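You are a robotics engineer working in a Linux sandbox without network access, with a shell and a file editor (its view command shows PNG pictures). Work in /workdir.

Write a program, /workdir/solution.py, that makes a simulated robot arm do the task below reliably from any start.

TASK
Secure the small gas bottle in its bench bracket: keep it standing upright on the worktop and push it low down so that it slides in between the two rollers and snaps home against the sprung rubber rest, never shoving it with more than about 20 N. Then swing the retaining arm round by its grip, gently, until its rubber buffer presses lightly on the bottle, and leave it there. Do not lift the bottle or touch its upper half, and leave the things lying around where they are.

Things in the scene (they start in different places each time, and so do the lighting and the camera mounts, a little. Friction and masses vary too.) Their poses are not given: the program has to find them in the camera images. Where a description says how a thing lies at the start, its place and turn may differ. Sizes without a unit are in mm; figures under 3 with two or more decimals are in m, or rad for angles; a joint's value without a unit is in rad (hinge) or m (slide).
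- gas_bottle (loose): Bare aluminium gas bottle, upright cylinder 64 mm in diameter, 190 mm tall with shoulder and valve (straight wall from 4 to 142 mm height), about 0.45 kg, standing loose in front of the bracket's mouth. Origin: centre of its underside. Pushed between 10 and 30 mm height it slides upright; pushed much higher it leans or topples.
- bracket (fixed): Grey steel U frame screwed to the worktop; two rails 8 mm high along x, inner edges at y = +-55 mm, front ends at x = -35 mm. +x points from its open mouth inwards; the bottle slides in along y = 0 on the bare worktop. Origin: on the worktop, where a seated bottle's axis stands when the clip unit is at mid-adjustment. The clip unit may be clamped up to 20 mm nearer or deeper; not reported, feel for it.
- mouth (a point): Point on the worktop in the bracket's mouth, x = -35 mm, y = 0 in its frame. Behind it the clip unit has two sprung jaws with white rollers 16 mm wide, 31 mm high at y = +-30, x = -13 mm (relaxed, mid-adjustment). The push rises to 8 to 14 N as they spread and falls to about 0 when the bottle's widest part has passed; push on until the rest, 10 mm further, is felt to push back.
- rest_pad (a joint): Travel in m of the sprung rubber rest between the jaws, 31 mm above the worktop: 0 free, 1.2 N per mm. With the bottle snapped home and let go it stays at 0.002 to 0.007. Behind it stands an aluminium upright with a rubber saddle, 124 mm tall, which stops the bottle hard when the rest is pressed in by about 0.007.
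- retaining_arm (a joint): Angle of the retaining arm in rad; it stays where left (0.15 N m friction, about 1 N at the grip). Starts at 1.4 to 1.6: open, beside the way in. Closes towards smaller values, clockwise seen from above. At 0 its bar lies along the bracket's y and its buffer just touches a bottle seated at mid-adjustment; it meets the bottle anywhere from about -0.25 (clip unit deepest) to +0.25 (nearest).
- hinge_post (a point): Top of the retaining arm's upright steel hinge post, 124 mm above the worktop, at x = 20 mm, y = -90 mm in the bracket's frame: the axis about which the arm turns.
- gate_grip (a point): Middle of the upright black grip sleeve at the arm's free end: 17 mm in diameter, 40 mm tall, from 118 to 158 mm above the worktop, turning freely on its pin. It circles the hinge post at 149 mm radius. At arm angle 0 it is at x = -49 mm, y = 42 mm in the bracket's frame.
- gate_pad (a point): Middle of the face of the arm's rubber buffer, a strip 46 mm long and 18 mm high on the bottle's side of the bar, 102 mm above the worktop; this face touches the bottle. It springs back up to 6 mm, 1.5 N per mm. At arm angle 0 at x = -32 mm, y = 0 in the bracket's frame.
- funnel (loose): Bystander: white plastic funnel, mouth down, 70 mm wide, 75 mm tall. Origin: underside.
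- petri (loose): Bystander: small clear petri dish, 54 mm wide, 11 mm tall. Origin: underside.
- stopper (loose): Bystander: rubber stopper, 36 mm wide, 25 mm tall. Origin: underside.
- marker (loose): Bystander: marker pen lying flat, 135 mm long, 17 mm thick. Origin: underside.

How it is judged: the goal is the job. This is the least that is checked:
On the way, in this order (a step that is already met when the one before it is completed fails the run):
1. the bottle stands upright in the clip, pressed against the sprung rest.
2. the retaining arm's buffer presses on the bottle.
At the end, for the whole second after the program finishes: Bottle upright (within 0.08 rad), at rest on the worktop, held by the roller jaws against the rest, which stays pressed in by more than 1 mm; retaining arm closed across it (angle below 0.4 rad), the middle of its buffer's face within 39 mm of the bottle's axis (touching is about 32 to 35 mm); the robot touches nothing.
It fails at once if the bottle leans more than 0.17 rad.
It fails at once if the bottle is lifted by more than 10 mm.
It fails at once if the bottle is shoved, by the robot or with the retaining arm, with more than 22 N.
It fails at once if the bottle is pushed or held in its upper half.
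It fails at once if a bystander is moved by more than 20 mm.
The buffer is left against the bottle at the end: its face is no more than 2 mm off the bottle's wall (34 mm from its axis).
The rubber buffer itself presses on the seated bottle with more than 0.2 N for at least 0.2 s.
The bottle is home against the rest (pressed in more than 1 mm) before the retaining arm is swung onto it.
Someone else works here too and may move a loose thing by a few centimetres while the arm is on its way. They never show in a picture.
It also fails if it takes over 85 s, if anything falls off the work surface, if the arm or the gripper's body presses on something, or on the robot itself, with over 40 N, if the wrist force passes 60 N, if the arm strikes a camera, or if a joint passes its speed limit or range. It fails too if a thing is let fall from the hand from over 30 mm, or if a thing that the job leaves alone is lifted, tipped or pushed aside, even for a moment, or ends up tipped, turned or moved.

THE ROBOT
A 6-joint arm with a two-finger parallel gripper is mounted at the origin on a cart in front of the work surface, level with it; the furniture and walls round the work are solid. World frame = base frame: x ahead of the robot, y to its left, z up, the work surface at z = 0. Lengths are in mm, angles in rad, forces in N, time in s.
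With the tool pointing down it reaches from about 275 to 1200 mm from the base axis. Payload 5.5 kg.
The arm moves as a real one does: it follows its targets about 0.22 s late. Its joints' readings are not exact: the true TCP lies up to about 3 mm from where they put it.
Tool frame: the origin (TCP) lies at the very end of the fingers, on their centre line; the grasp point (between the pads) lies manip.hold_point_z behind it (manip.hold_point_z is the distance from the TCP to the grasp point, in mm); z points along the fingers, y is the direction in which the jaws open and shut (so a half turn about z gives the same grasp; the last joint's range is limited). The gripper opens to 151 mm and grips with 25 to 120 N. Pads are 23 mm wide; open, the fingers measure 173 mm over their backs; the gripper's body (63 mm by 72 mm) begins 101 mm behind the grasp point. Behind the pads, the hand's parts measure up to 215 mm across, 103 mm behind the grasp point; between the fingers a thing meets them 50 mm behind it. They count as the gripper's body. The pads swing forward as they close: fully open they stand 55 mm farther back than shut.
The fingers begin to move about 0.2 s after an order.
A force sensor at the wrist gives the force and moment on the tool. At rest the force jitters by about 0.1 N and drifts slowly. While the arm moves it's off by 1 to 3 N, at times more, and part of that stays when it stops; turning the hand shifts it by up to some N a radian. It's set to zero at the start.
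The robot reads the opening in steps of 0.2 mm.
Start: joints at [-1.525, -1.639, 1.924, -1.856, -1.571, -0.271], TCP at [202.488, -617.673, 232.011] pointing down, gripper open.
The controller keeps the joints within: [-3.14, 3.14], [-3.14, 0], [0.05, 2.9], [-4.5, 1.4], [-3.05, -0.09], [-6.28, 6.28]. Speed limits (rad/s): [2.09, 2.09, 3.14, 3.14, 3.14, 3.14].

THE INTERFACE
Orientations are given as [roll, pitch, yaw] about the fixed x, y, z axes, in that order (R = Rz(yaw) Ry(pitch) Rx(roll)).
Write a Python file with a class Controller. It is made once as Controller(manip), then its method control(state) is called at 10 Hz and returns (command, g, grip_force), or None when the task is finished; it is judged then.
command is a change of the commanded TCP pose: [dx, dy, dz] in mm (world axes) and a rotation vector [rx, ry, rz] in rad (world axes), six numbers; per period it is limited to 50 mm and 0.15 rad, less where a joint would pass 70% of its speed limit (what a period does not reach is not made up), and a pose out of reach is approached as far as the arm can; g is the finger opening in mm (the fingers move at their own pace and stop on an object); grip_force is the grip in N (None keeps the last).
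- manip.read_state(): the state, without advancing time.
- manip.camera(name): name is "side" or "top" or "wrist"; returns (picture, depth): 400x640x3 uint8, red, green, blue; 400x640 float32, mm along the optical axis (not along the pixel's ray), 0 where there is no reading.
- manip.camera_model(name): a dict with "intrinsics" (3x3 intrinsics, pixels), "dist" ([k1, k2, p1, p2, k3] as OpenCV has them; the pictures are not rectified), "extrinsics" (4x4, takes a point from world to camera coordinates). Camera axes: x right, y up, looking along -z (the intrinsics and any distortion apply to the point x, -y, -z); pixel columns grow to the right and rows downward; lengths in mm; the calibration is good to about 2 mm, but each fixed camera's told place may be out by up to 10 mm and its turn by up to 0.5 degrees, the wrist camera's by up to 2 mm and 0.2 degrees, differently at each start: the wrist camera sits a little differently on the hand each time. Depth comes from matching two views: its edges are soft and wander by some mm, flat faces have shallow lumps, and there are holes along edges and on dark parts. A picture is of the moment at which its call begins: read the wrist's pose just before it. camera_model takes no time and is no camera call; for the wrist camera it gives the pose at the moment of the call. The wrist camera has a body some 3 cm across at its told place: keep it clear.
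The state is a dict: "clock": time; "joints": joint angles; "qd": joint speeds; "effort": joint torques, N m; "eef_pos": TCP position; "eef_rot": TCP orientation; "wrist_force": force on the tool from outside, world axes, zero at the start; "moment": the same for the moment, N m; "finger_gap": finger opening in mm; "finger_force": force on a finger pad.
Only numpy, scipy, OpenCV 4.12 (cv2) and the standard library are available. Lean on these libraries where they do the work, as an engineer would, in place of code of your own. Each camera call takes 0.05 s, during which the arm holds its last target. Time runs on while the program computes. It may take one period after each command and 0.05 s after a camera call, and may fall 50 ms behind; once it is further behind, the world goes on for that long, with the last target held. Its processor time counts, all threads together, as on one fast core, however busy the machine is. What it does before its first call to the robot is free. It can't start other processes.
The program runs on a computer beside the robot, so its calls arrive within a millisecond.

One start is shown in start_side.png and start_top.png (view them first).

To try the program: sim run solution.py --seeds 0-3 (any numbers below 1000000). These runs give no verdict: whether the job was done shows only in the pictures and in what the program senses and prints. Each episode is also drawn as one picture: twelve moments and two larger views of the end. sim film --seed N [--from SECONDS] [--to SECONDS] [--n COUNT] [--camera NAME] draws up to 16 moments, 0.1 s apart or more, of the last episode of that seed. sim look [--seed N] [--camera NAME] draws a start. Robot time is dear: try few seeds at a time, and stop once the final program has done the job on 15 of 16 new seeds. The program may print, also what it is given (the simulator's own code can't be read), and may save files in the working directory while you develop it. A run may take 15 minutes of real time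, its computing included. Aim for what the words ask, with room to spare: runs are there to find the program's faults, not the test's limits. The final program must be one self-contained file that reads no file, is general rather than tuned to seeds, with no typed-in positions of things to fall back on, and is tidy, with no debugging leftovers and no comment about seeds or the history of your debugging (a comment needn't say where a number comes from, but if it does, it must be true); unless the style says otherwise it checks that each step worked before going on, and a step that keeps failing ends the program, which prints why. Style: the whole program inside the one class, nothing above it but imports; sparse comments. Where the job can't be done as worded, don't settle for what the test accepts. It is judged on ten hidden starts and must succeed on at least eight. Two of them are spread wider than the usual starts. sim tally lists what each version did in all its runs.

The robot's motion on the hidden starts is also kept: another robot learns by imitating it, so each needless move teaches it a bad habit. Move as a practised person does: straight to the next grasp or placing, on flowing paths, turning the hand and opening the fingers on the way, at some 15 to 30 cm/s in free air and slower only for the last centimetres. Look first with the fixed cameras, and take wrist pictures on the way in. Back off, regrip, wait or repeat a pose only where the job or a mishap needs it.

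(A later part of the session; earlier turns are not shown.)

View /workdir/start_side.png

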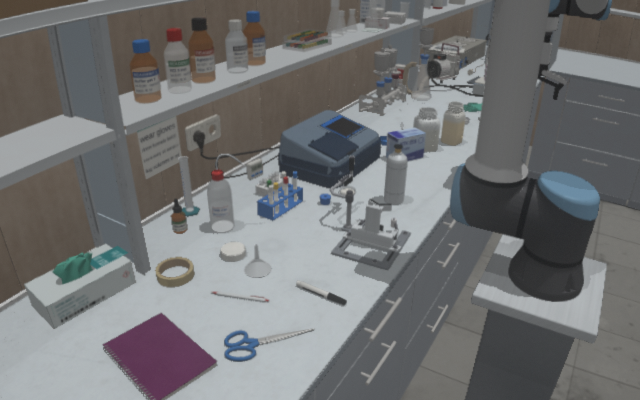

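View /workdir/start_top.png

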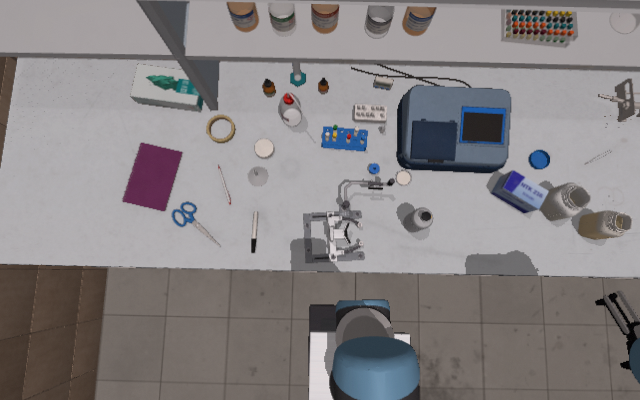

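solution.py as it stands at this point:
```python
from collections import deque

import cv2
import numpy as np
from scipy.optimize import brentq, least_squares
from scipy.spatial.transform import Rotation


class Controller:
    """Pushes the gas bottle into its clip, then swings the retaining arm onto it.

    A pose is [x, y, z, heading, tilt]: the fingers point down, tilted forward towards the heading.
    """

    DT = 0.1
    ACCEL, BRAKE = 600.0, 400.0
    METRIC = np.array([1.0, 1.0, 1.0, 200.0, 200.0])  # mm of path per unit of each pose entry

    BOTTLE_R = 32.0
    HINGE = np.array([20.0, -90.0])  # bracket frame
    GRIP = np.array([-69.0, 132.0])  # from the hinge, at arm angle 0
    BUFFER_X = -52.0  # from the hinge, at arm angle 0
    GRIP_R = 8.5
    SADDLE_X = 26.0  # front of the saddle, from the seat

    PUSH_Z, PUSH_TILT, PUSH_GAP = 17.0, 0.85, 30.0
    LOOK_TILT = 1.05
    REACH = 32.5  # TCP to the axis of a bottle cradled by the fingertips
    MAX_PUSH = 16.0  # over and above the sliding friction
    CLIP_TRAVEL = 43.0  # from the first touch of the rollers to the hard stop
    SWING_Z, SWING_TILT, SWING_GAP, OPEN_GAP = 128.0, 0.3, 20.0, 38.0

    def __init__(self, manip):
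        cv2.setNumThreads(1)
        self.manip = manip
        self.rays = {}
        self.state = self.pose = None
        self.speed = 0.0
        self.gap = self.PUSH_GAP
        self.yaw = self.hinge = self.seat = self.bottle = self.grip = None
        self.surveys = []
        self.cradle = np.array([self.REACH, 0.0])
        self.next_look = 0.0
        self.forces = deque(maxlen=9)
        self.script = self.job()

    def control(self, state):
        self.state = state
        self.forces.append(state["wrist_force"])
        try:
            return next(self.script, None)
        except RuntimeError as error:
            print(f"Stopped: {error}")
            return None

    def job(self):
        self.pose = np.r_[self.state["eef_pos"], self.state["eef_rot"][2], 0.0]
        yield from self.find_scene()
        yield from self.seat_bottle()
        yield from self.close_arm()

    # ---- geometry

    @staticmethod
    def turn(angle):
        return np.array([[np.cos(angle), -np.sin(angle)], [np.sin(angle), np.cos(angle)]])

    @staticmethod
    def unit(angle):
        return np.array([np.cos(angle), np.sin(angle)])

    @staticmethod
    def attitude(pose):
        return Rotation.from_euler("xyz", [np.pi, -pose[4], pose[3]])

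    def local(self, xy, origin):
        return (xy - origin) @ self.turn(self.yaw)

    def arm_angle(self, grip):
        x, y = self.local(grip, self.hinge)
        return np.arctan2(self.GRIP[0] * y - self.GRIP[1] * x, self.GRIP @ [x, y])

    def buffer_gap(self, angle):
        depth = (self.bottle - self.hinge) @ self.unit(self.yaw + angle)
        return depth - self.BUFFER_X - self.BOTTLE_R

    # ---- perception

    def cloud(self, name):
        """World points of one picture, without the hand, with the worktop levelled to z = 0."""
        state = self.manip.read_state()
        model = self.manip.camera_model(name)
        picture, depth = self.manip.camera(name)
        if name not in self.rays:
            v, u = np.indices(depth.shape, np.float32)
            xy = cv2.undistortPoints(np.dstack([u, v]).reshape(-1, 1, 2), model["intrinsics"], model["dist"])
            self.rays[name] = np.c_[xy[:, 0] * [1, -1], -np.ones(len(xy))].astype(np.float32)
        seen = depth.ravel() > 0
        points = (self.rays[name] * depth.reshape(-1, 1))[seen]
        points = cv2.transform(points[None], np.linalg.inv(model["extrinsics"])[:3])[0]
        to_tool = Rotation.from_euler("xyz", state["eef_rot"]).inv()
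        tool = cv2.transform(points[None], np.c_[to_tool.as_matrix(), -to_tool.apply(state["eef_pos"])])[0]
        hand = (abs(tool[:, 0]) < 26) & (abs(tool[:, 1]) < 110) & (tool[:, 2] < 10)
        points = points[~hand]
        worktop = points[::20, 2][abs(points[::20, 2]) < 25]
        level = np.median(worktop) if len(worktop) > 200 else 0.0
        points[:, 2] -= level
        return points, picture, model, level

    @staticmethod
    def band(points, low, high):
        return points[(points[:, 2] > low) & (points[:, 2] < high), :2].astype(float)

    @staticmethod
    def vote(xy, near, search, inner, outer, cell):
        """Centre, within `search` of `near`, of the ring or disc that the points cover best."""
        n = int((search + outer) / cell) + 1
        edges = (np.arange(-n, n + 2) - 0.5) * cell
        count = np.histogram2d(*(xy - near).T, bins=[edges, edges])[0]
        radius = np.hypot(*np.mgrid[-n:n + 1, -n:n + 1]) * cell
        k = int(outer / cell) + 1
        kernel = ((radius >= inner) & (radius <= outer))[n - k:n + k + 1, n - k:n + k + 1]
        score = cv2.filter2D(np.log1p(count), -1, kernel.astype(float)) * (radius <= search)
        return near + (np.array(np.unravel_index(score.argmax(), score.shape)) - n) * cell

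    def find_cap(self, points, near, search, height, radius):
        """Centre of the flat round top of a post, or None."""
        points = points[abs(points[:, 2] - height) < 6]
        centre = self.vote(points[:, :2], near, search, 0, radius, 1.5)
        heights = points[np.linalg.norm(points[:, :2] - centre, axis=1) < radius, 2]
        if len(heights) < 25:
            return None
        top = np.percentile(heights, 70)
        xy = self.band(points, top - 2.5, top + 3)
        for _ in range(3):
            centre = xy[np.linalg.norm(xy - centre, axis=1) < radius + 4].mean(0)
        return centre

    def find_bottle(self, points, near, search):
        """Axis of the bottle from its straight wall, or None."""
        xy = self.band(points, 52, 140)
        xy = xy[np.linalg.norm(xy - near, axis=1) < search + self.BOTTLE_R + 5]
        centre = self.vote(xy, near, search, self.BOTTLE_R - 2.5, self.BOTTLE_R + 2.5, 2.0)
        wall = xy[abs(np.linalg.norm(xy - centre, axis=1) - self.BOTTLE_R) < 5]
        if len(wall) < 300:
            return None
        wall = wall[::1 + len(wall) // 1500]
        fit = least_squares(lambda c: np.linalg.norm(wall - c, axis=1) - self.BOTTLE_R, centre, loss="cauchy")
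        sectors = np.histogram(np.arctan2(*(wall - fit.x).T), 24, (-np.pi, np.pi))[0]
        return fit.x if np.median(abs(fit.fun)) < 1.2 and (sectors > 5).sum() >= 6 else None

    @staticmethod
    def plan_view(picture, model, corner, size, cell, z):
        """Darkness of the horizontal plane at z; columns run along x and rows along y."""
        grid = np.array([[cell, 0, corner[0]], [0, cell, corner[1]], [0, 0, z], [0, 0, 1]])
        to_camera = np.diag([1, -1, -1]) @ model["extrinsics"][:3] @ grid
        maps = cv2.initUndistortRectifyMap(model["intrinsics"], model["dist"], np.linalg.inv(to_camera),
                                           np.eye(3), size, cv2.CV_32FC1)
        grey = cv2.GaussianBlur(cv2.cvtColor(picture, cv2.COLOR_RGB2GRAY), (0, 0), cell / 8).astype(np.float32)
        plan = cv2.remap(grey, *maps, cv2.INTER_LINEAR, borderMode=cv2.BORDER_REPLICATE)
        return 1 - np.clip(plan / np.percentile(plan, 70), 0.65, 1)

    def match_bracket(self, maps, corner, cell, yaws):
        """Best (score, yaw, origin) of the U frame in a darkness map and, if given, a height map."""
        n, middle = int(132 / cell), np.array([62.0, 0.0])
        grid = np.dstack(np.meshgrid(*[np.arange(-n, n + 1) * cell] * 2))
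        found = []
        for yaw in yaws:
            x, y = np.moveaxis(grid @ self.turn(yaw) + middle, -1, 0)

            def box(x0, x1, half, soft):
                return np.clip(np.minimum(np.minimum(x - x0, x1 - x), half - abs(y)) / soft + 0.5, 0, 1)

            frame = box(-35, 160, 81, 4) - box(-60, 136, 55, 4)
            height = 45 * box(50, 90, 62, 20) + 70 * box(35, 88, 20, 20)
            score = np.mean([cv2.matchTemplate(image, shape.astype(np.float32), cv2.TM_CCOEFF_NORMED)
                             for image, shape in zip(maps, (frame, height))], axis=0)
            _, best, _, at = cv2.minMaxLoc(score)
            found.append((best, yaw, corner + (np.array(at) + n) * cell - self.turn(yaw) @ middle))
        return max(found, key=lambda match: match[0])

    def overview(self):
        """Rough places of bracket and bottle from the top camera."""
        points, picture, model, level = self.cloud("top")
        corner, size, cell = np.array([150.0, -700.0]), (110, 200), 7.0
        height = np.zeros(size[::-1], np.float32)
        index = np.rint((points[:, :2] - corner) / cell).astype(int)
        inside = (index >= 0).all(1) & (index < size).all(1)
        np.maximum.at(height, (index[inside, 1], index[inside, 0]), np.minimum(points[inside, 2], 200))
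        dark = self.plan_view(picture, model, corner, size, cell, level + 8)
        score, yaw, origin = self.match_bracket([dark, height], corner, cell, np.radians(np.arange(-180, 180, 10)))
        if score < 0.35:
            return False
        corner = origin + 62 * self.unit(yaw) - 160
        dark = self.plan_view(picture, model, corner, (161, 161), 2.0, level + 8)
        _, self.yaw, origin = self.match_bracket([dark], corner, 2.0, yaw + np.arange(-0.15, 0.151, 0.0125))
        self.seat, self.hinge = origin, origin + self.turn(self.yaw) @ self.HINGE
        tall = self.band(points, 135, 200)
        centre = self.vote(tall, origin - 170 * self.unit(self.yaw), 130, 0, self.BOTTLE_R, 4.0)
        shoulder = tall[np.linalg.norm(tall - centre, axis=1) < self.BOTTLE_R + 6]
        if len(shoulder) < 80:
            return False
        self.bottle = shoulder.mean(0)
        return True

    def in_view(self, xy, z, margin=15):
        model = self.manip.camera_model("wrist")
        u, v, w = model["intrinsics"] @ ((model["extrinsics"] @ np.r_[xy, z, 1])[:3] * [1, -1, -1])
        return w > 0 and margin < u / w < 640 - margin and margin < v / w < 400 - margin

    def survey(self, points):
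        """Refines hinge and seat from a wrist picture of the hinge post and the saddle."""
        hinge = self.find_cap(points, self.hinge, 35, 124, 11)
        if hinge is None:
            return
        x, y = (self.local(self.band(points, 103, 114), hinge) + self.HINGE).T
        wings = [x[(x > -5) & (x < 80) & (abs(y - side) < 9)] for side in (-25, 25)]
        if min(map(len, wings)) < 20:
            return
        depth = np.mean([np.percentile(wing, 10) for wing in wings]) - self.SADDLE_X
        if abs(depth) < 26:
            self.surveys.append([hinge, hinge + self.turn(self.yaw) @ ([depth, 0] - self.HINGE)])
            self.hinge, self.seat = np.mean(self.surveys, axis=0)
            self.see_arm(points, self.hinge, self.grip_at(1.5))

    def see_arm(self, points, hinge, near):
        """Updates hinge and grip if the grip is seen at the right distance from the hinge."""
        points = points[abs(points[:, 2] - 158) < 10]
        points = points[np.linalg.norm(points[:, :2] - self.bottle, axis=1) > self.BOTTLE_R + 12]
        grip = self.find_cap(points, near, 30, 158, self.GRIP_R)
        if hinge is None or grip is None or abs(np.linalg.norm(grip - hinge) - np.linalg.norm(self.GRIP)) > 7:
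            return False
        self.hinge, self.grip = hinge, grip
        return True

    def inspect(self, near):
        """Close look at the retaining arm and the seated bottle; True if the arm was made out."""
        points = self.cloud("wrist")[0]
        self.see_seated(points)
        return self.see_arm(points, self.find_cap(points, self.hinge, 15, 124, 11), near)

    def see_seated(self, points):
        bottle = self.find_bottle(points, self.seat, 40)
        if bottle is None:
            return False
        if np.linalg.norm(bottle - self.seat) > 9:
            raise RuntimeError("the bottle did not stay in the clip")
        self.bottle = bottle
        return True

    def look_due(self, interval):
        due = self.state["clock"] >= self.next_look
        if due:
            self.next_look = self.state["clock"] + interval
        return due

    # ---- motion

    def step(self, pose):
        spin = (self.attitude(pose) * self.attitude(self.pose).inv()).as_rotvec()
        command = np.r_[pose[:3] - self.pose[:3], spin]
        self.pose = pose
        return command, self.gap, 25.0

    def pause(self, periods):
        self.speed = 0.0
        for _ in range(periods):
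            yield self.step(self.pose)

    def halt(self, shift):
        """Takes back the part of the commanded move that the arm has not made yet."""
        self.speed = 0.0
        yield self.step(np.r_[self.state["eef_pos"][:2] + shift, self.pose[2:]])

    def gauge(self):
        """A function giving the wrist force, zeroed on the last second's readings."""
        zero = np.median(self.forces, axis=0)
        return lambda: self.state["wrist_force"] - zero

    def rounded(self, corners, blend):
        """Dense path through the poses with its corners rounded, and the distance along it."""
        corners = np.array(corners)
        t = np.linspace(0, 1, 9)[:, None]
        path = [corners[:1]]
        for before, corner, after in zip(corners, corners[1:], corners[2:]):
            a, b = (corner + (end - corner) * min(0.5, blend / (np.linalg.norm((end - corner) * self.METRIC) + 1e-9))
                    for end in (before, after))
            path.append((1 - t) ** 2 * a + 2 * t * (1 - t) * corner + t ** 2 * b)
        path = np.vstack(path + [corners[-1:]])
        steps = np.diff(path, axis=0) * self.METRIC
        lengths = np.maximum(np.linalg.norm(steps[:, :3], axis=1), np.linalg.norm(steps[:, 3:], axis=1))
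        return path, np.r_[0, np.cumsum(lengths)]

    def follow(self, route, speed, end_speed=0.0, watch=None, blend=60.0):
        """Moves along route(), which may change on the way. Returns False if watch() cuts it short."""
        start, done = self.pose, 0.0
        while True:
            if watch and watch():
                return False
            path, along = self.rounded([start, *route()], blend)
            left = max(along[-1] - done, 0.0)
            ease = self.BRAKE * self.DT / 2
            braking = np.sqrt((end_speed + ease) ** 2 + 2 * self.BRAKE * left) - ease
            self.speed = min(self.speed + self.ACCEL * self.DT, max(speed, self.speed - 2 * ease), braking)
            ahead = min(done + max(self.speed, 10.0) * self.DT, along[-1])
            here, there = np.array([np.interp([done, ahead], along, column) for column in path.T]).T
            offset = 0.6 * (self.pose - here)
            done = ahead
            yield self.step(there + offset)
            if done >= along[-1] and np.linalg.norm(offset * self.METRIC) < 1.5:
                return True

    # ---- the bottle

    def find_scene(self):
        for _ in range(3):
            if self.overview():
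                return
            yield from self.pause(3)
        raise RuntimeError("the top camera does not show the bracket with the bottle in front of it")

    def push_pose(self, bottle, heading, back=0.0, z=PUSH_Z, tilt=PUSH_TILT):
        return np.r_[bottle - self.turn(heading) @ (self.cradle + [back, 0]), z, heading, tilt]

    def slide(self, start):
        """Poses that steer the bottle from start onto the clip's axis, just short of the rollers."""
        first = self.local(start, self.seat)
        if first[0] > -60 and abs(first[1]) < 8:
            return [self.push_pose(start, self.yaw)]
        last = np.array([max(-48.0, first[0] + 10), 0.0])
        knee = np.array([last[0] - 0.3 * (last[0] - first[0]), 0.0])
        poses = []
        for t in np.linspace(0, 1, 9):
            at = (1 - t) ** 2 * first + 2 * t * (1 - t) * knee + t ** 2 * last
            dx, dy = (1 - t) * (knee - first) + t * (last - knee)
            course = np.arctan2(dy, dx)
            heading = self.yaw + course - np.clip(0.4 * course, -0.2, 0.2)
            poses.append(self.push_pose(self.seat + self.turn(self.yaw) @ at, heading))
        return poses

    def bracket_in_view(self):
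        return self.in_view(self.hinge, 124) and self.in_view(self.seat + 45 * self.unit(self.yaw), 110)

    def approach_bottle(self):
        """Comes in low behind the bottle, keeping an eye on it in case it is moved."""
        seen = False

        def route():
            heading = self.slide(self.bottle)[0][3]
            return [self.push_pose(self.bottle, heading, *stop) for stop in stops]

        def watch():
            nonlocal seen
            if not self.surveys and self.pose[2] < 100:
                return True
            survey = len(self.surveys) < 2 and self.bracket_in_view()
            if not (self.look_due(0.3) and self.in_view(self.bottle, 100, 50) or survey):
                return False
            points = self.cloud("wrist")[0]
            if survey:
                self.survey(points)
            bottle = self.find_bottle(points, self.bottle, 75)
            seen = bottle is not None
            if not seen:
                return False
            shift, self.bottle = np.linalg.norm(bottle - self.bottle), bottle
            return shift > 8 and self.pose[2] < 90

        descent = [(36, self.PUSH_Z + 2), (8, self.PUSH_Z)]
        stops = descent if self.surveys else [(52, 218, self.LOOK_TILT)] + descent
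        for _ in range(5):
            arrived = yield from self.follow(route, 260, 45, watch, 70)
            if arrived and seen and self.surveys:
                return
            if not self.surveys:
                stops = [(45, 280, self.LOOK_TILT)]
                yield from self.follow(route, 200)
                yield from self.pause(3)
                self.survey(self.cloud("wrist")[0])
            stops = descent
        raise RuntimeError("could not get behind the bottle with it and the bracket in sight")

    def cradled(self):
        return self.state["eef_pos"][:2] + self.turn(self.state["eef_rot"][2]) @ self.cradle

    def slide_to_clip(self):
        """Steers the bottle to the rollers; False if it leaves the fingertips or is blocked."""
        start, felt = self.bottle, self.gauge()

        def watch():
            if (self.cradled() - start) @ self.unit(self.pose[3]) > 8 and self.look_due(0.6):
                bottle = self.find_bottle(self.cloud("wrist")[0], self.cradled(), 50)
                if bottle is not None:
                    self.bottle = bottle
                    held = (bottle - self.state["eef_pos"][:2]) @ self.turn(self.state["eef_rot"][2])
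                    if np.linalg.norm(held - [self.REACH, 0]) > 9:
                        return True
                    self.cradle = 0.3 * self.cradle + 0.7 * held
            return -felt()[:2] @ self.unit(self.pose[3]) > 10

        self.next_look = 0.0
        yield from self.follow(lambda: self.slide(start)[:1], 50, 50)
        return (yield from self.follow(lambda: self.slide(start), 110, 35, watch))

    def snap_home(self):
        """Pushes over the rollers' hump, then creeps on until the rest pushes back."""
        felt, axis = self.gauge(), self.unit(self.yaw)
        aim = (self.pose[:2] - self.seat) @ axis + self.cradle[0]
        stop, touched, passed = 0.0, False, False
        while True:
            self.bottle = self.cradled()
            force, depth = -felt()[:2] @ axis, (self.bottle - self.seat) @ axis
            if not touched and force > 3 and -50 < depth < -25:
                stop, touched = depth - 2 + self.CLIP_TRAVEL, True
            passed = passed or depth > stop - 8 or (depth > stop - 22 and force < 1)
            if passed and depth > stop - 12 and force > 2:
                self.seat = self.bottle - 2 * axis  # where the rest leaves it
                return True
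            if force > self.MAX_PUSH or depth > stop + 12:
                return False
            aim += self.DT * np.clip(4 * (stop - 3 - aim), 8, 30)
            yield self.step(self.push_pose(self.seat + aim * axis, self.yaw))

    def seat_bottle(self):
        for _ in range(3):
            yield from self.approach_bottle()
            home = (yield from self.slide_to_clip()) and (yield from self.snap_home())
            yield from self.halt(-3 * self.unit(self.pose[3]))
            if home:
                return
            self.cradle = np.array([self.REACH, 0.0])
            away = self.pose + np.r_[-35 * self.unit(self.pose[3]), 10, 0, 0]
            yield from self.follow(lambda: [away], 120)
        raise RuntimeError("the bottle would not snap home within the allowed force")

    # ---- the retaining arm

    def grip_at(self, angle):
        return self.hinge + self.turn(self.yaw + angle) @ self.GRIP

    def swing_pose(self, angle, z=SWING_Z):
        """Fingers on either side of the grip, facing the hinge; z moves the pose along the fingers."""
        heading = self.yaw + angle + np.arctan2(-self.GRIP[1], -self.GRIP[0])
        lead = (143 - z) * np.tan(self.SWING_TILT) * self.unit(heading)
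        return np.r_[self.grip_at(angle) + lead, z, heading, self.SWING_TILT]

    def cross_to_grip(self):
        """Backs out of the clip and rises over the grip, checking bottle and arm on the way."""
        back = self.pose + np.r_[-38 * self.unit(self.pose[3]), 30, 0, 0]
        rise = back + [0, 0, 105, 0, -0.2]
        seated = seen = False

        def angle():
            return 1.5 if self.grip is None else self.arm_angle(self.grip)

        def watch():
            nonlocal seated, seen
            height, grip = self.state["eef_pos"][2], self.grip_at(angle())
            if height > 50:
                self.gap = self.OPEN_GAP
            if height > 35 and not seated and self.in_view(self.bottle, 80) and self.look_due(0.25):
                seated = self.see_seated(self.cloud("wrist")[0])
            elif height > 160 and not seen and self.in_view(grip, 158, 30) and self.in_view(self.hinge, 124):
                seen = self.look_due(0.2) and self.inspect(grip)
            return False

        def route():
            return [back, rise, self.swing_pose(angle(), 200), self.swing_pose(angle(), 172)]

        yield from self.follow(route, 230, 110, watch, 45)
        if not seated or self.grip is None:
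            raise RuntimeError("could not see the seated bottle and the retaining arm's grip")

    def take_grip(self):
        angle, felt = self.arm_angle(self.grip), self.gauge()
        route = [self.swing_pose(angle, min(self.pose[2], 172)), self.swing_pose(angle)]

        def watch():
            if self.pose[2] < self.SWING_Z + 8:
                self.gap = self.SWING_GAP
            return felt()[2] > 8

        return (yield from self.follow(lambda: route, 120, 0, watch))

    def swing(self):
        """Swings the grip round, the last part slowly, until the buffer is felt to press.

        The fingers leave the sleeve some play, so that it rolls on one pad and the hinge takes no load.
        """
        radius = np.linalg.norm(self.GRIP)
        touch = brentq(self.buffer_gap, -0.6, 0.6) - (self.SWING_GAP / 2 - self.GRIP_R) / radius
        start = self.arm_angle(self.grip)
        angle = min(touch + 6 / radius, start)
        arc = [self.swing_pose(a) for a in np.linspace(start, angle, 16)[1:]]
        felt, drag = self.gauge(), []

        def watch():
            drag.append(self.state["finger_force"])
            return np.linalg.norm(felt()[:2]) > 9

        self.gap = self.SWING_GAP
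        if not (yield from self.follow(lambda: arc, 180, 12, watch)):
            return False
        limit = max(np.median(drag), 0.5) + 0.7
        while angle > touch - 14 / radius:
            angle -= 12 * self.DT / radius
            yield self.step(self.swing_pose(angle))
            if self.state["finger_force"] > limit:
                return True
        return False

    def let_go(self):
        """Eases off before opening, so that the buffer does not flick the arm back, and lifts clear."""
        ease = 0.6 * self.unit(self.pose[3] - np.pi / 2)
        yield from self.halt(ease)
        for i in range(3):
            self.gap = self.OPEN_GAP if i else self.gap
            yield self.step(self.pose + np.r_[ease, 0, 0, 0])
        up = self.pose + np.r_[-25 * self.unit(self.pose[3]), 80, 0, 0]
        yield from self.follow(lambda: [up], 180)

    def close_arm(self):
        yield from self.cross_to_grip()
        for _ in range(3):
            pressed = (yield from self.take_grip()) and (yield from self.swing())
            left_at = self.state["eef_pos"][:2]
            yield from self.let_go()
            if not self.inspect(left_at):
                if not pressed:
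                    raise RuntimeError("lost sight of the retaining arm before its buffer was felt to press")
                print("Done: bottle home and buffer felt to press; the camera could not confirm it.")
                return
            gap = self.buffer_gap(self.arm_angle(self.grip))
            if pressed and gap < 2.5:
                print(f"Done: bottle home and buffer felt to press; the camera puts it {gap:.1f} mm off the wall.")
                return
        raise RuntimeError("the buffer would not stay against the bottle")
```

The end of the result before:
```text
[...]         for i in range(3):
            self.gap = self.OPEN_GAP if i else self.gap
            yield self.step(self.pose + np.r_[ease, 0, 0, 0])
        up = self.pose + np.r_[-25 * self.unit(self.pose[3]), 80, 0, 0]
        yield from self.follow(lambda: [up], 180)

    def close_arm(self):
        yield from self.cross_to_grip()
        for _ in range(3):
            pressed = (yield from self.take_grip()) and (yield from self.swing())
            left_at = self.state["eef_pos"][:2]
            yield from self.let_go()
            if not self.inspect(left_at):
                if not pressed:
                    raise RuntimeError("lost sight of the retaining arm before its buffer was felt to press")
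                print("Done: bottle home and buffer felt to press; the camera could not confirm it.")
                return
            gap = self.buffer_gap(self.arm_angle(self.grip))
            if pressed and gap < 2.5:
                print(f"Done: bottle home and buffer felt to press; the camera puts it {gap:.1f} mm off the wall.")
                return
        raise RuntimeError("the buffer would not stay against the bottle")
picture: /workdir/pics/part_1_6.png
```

```bash
cd /workdir; python3 - <<'E'
s=open('solution.py').read()
def rep(a,b):
    global s
    assert s.count(a)==1,a
    s=s.replace(a,b)
rep("-50 < depth < -25","-50 < depth < -22")
rep("np.linalg.norm(bottle - self.seat) > 9","np.linalg.norm(bottle - self.seat) > 12")
rep("abs(depth) < 26","abs(depth) < 30")
rep("self.band(points, 135, 200)","self.band(points, 140, 205)")
rep("len(shoulder) < 80","len(shoulder) < 50")
rep("MAX_PUSH = 16.0  # over","MAX_PUSH = 15.5  # N, over")
open('solution.py','w').write(s)
E
sed 's/        if len(shoulder) < 50/        print(len(shoulder),end=" ")\n&/' solution.py > /tmp/solution.py; cp off.py util.py /tmp/; python3 /tmp/off.py | head -13; sim run solution.py --seeds 100-107
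```

View /workdir/pics/part_1_6.png

```text
244 True 0.12 [0.59, 0.56] 1.371 [521.  99.] [453. -65.] [-175.   34.]
243 True 0.12 [0.69, 0.65] 1.409 [535. 180.] [477.   5.] [-182.   29.]
227 True 0.12 [0.62, 0.44] 1.621 [454. 181.] [455.   7.] [-174.    8.]
261 True 0.11 [0.62, 0.51] 1.67 [488. 133.] [470. -44.] [-174.   36.]
248 True 0.11 [0.64, 0.56] 1.633 [471. 168.] [502.  11.] [-159.  -21.]
249 True 0.12 [0.64, 0.64] 1.533 [524. 123.] [497. -49.] [-173.   21.]
311 True 0.12 [0.62, 0.56] 1.608 [546. 203.] [522.  27.] [-175.   31.]
283 True 0.11 [0.71, 0.63] 1.396 [513. 165.] [446. -29.] [-203.   33.]
271 True 0.11 [0.65, 0.61] 1.608 [479.  56.] [ 502. -136.] [-193.  -15.]
263 True 0.11 [0.69, 0.67] 1.646 [482. 200.] [509.  42.] [-160.  -16.]
254 True 0.11 [0.59, 0.5] 1.633 [469. 121.] [485. -79.] [-201.   -3.]
301 True 0.11 [0.61, 0.46] 1.533 [505.  58.] [ 528. -130.] [-187.  -30.]
316 True 0.11 [0.59, 0.53] 1.608 [477.  47.] [ 464. -129.] [-175.   20.]
seed 100: ran (15.38 s, 0.08 s of it while the program computed)
  peaks (forces smoothed over 0.04 s; joint_speed as a share of its limit): {'wrist_N': 10.34, 'joint_speed': 0.51}
  printed:
    Done: bottle home and buffer felt to press; the camera puts it 0.2 mm off the wall.
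seed 101: ran (15.74 s, 0.09 s of it while the program computed)
  peaks (forces smoothed over 0.04 s; joint_speed as a share of its limit): {'wrist_N': 10.73, 'joint_speed': 0.45}
  printed:
    Done: bottle home and buffer felt to press; the camera puts it -0.4 mm off the wall.
seed 102: ran (16.68 s, 0.08 s of it while the program computed)
  peaks (forces smoothed over 0.04 s; joint_speed as a share of its limit): {'wrist_N': 11.23, 'joint_speed': 0.42}
  printed:
    Done: bottle home and buffer felt to press; the camera puts it 0.3 mm off the wall.
seed 103: ran (15.84 s, 0.09 s of it while the program computed)
  peaks (forces smoothed over 0.04 s; joint_speed as a share of its limit): {'wrist_N': 9.08, 'joint_speed': 0.38}
  printed:
    Done: bottle home and buffer felt to press; the camera puts it 0.3 mm off the wall.
seed 104: ran (16.49 s, 0.14 s of it while the program computed)
  peaks (forces smoothed over 0.04 s; joint_speed as a share of its limit): {'wrist_N': 11.45, 'joint_speed': 0.44}
  printed:
    Done: bottle home and buffer felt to press; the camera puts it -0.4 mm off the wall.
seed 105: ran (16.14 s, 0.09 s of it while the program computed)
  peaks (forces smoothed over 0.04 s; joint_speed as a share of its limit): {'wrist_N': 10.54, 'joint_speed': 0.47}
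  printed:
    Done: bottle home and buffer felt to press; the camera puts it -0.8 mm off the wall.
seed 106: ran (16.77 s, 0.07 s of it while the program computed)
  peaks (forces smoothed over 0.04 s; joint_speed as a share of its limit): {'wrist_N': 9.99, 'joint_speed': 0.46}
  printed:
    Done: bottle home and buffer felt to press; the camera puts it 0.5 mm off the wall.
seed 107: ran (16.17 s, 0.07 s of it while the program computed)
  peaks (forces smoothed over 0.04 s; joint_speed as a share of its limit): {'wrist_N': 9.9, 'joint_speed': 0.51}
  printed:
    Done: bottle home and buffer felt to press; the camera puts it -0.2 mm off the wall.
seed 100 drawn, picture: /workdir/pics/film_31_100.png
seed 101 drawn, picture: /workdir/pics/film_31_101.png
seed 102 drawn, picture: /workdir/pics/film_31_102.png
seed 103 drawn, picture: /workdir/pics/film_31_103.png
seed 104 drawn, picture: /workdir/pics/film_31_104.png
seed 105 drawn, picture: /workdir/pics/film_31_105.png
seed 106 drawn, picture: /workdir/pics/film_31_106.png
seed 107 drawn, picture: /workdir/pics/film_31_107.png
8 run
```

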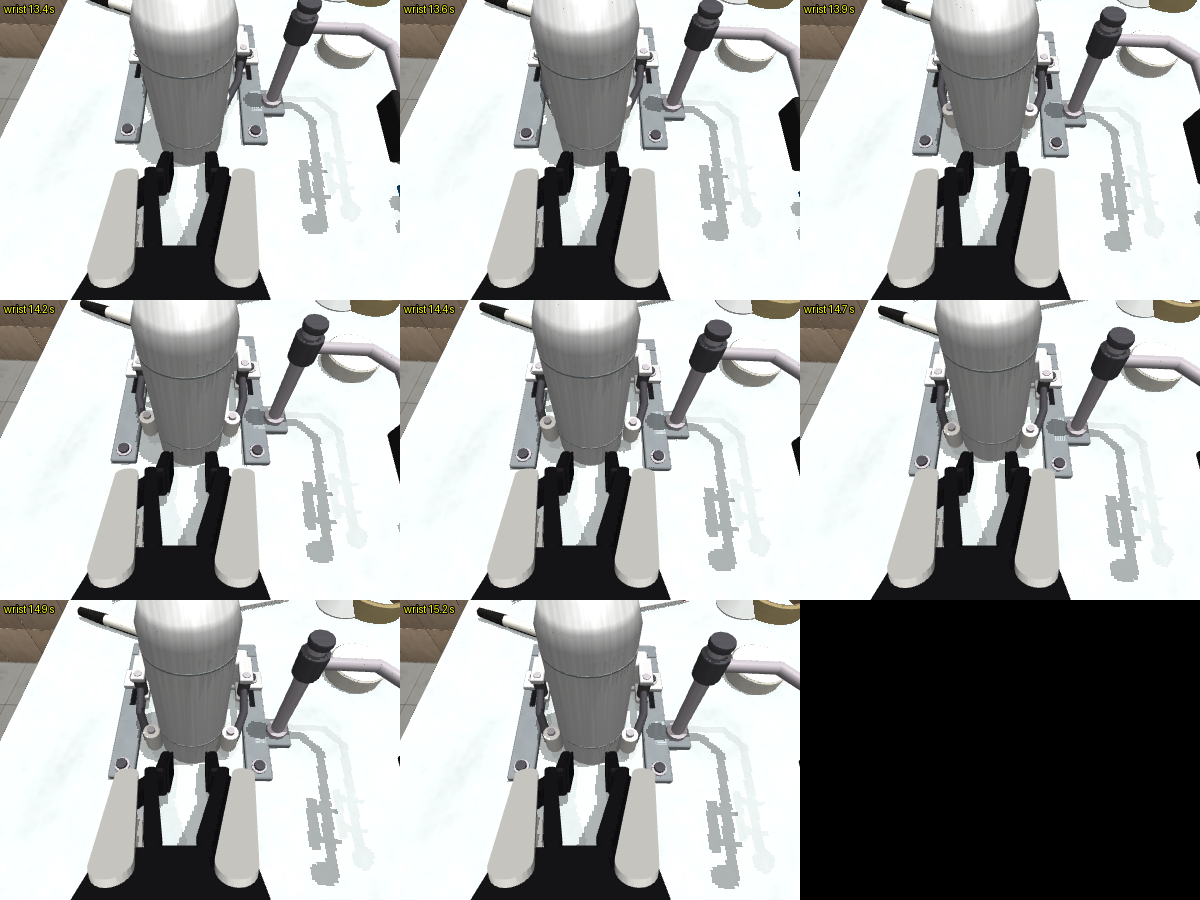

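```bash
cd /workdir; sim run solution.py --seeds 108-115 | grep -v -e drawn -e printed; python3 - <<'E'
import cv2,numpy as np,glob
I=[cv2.imread(sorted(glob.glob('pics/film_*_%d.png'%s))[-1]) for s in range(100,116)]
W=[cv2.resize(i[675:945,100:460],None,fx=1.3,fy=1.3) for i in I]
cv2.imwrite('m.png',np.vstack([np.hstack(W[i:i+4]) for i in range(0,16,4)]))
W=[cv2.resize(np.hstack([i[60:200,60:220],i[510:650,960:1120]]),None,fx=1.5,fy=1.5,interpolation=cv2.INTER_CUBIC) for i in I]
cv2.imwrite('m2.png',np.vstack([np.hstack(W[i:i+4]) for i in range(0,16,4)]))
E
sim tally
```

View /workdir/m.png

View /workdir/m2.png

```text
seed 108: ran (15.74 s, 0.09 s of it while the program computed)
  peaks (forces smoothed over 0.04 s; joint_speed as a share of its limit): {'wrist_N': 9.35, 'joint_speed': 0.51}
    Done: bottle home and buffer felt to press; the camera puts it 0.4 mm off the wall.
seed 109: ran (15.65 s, 0.1 s of it while the program computed)
  peaks (forces smoothed over 0.04 s; joint_speed as a share of its limit): {'wrist_N': 11.72, 'joint_speed': 0.49}
    Done: bottle home and buffer felt to press; the camera puts it -0.6 mm off the wall.
seed 110: ran (15.74 s, 0.09 s of it while the program computed)
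  peaks (forces smoothed over 0.04 s; joint_speed as a share of its limit): {'wrist_N': 10.71, 'joint_speed': 0.51}
    Done: bottle home and buffer felt to press; the camera puts it 0.3 mm off the wall.
seed 111: ran (16.4 s, 0.1 s of it while the program computed)
  peaks (forces smoothed over 0.04 s; joint_speed as a share of its limit): {'wrist_N': 8.99, 'joint_speed': 0.45}
    Done: bottle home and buffer felt to press; the camera puts it 0.7 mm off the wall.
seed 112: ran (15.51 s, 0.06 s of it while the program computed)
  peaks (forces smoothed over 0.04 s; joint_speed as a share of its limit): {'wrist_N': 10.78, 'joint_speed': 0.44}
    Done: bottle home and buffer felt to press; the camera puts it 0.4 mm off the wall.
seed 113: ran (15.72 s, 0.07 s of it while the program computed)
  peaks (forces smoothed over 0.04 s; joint_speed as a share of its limit): {'wrist_N': 12.7, 'joint_speed': 0.46}
    Done: bottle home and buffer felt to press; the camera puts it 0.0 mm off the wall.
seed 114: ran (16.05 s)
  peaks (forces smoothed over 0.04 s; joint_speed as a share of its limit): {'wrist_N': 11.66, 'joint_speed': 0.43}
    Done: bottle home and buffer felt to press; the camera puts it 0.1 mm off the wall.
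seed 115: ran (15.24 s, 0.09 s of it while the program computed)
  peaks (forces smoothed over 0.04 s; joint_speed as a share of its limit): {'wrist_N': 11.3, 'joint_speed': 0.49}
    Done: bottle home and buffer felt to press; the camera puts it 0.4 mm off the wall.
8 run
version 1, grab.py: 1 runs, on seeds 0; peak wrist force 0 N, highest fall 0 mm, largest shift of a thing to be left alone 0 mm
version 2, scan.py: 1 runs, on seeds 0; peak wrist force 1 N, highest fall 0 mm, largest shift of a thing to be left alone 0 mm
version 3, grab.py: 12 runs, on seeds 1-12; peak wrist force 0 N, highest fall 0 mm, largest shift of a thing to be left alone 0 mm
version 4, dev.py: 1 runs, on seeds 0; peak wrist force 0 N, highest fall 0 mm, largest shift of a thing to be left alone 0 mm
version 5, dev.py: 1 runs, on seeds 0; peak wrist force 3 N, highest fall 0 mm, largest shift of a thing to be left alone 0 mm
version 6, dev.py: 1 runs, on seeds 0; peak wrist force 12 N, highest fall 0 mm, largest shift of a thing to be left alone 0 mm
version 7, dev.py: 4 runs, on seeds 1-4; peak wrist force 10 N, highest fall 0 mm, largest shift of a thing to be left alone 0 mm
version 8, dev.py: 1 runs, on seeds 5; peak wrist force 12 N, highest fall 0 mm, largest shift of a thing to be left alone 0 mm
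version 9, dev.py: 1 runs, on seeds 6; peak wrist force 10 N, highest fall 0 mm, largest shift of a thing to be left alone 0 mm
version 10, solution.py as it stands: 16 runs, on seeds 100-115; peak wrist force 13 N, highest fall 0 mm, largest shift of a thing to be left alone 0 mm
```

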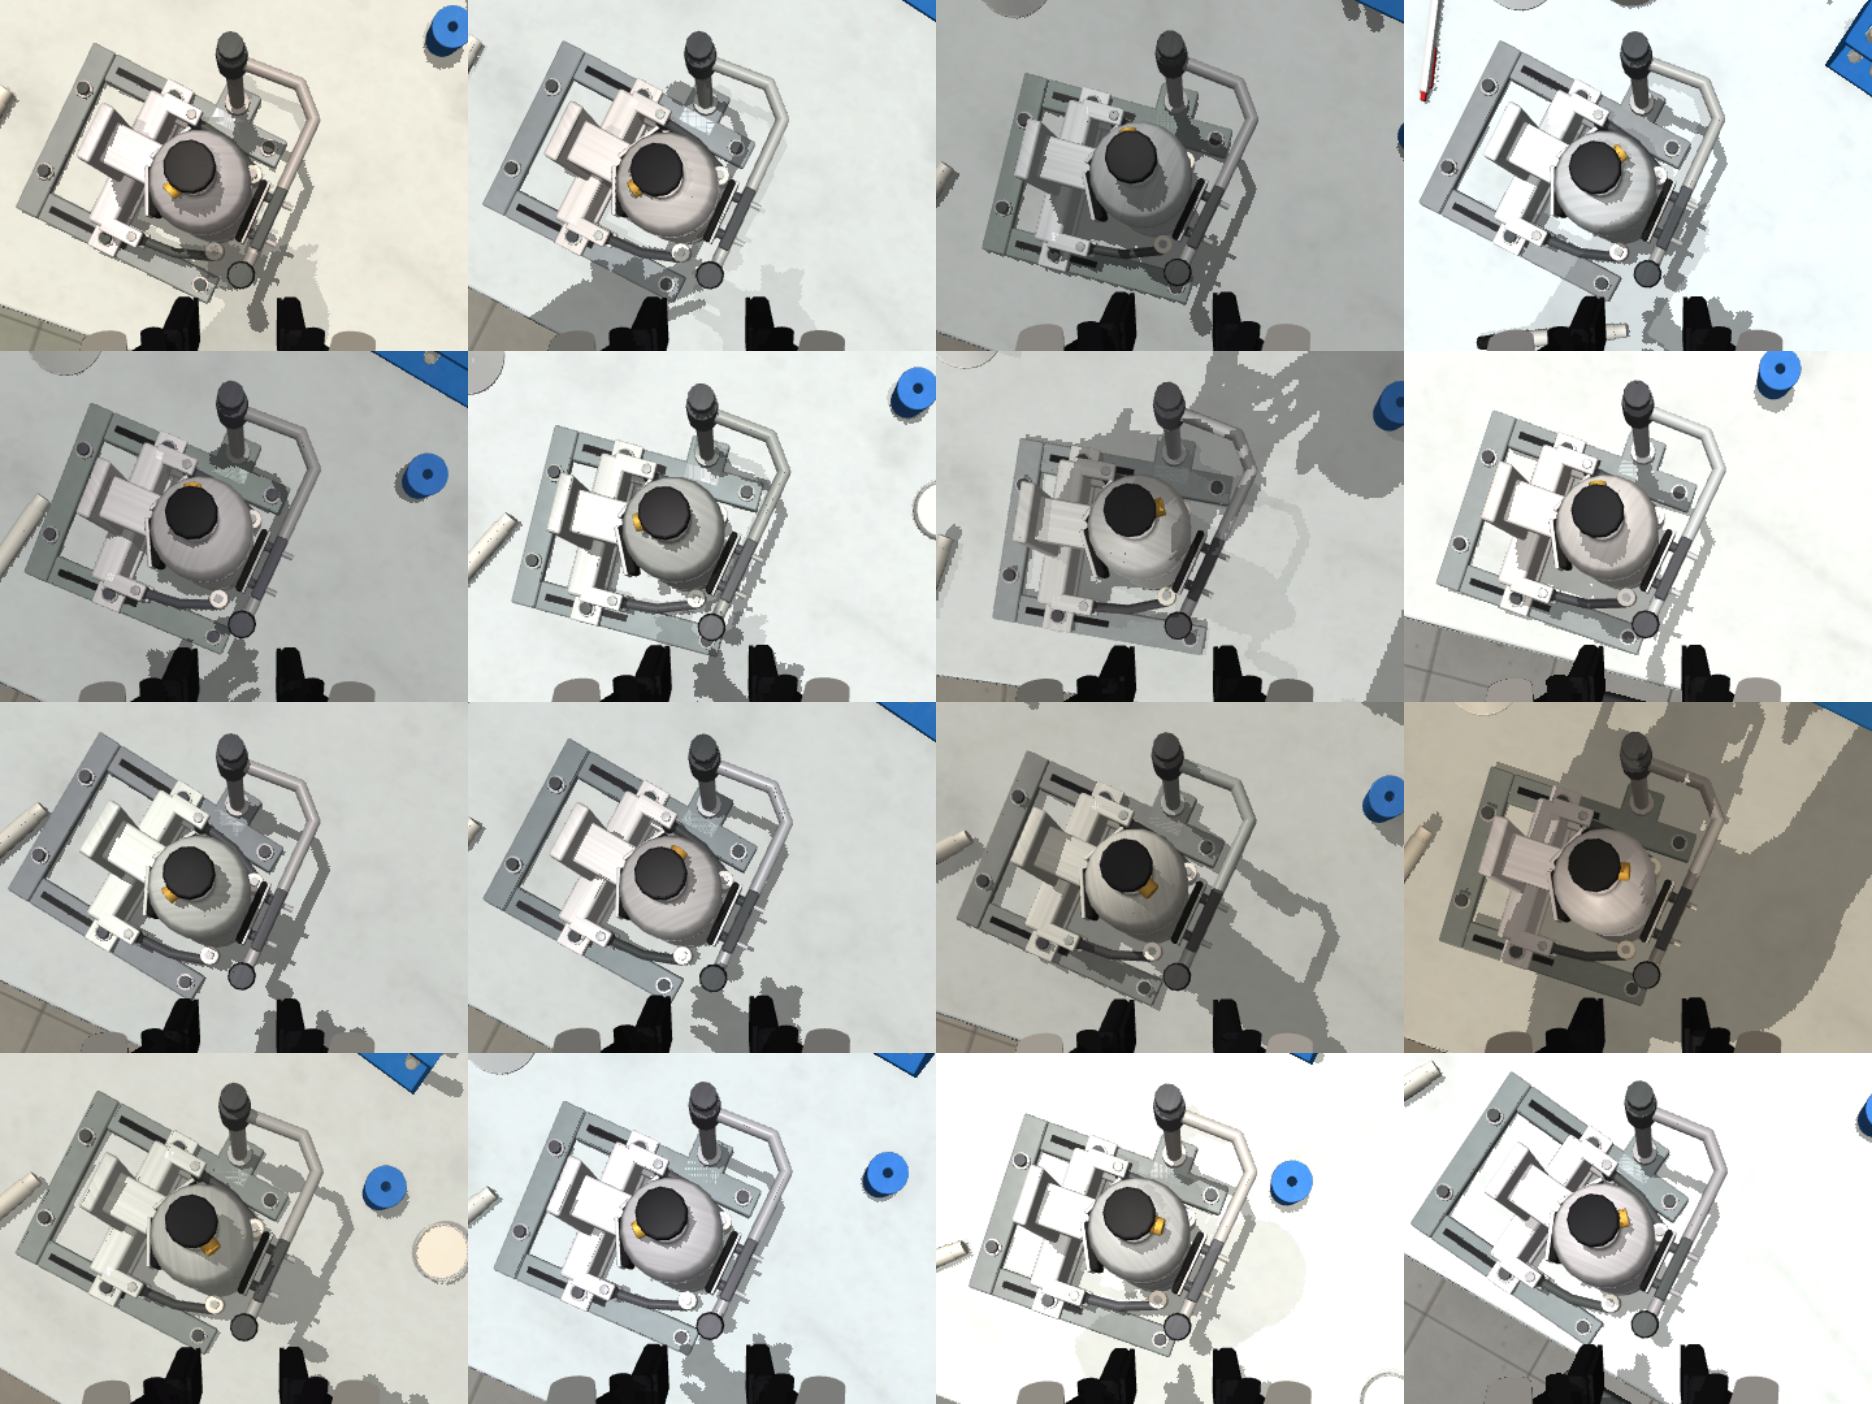

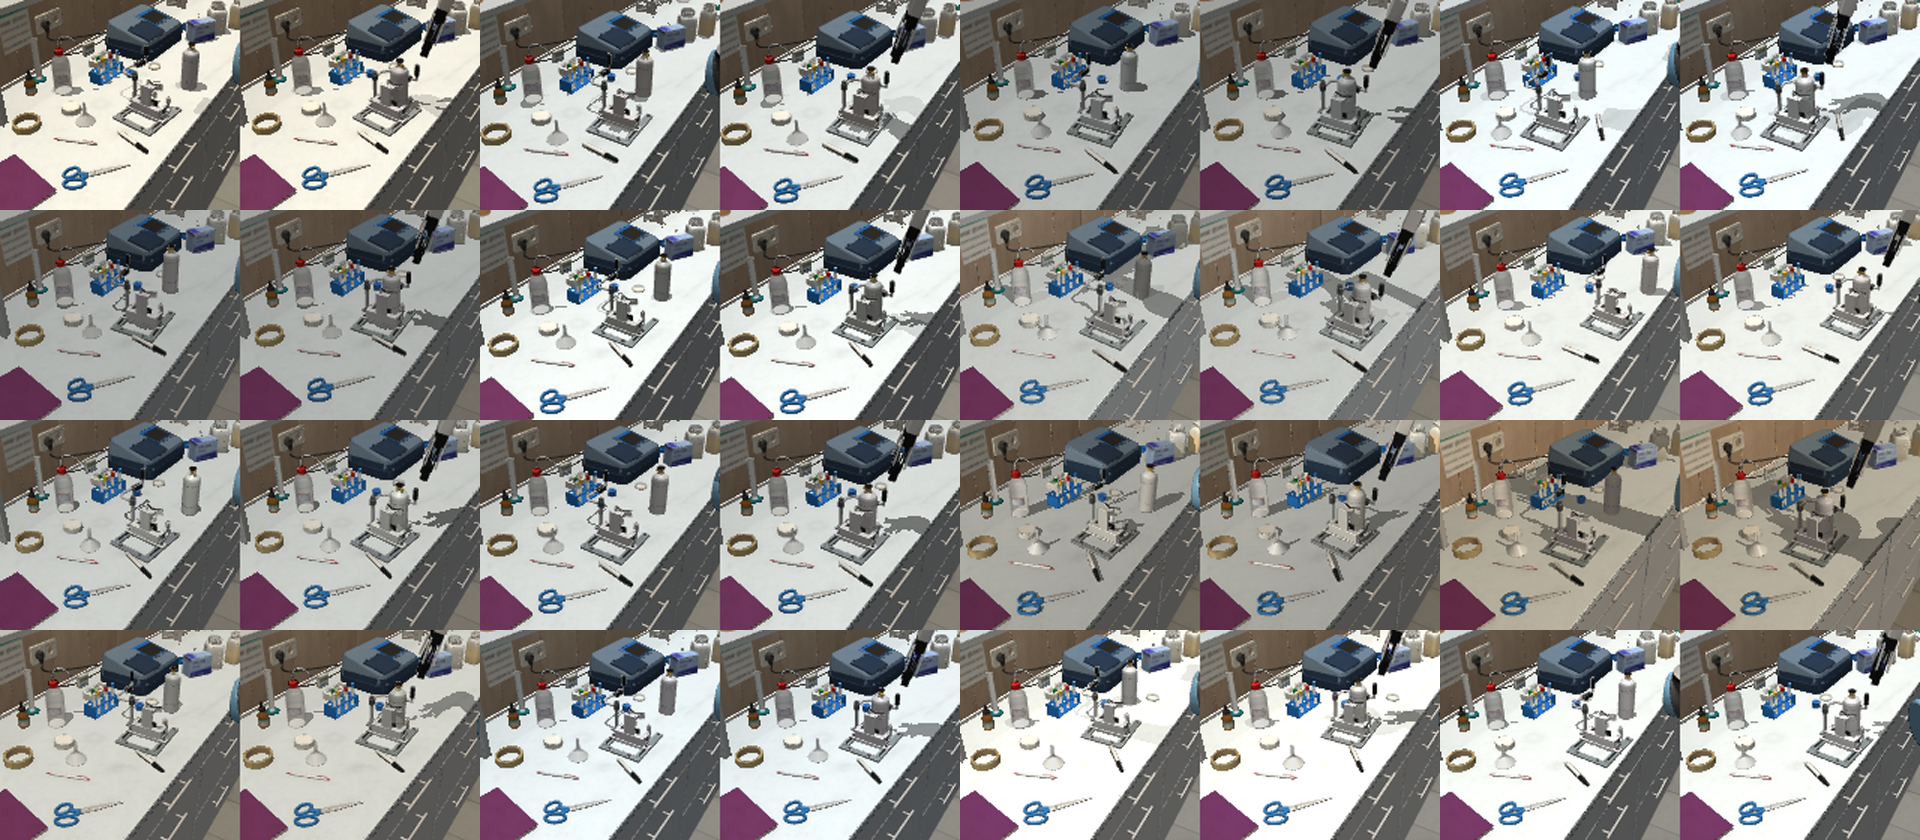

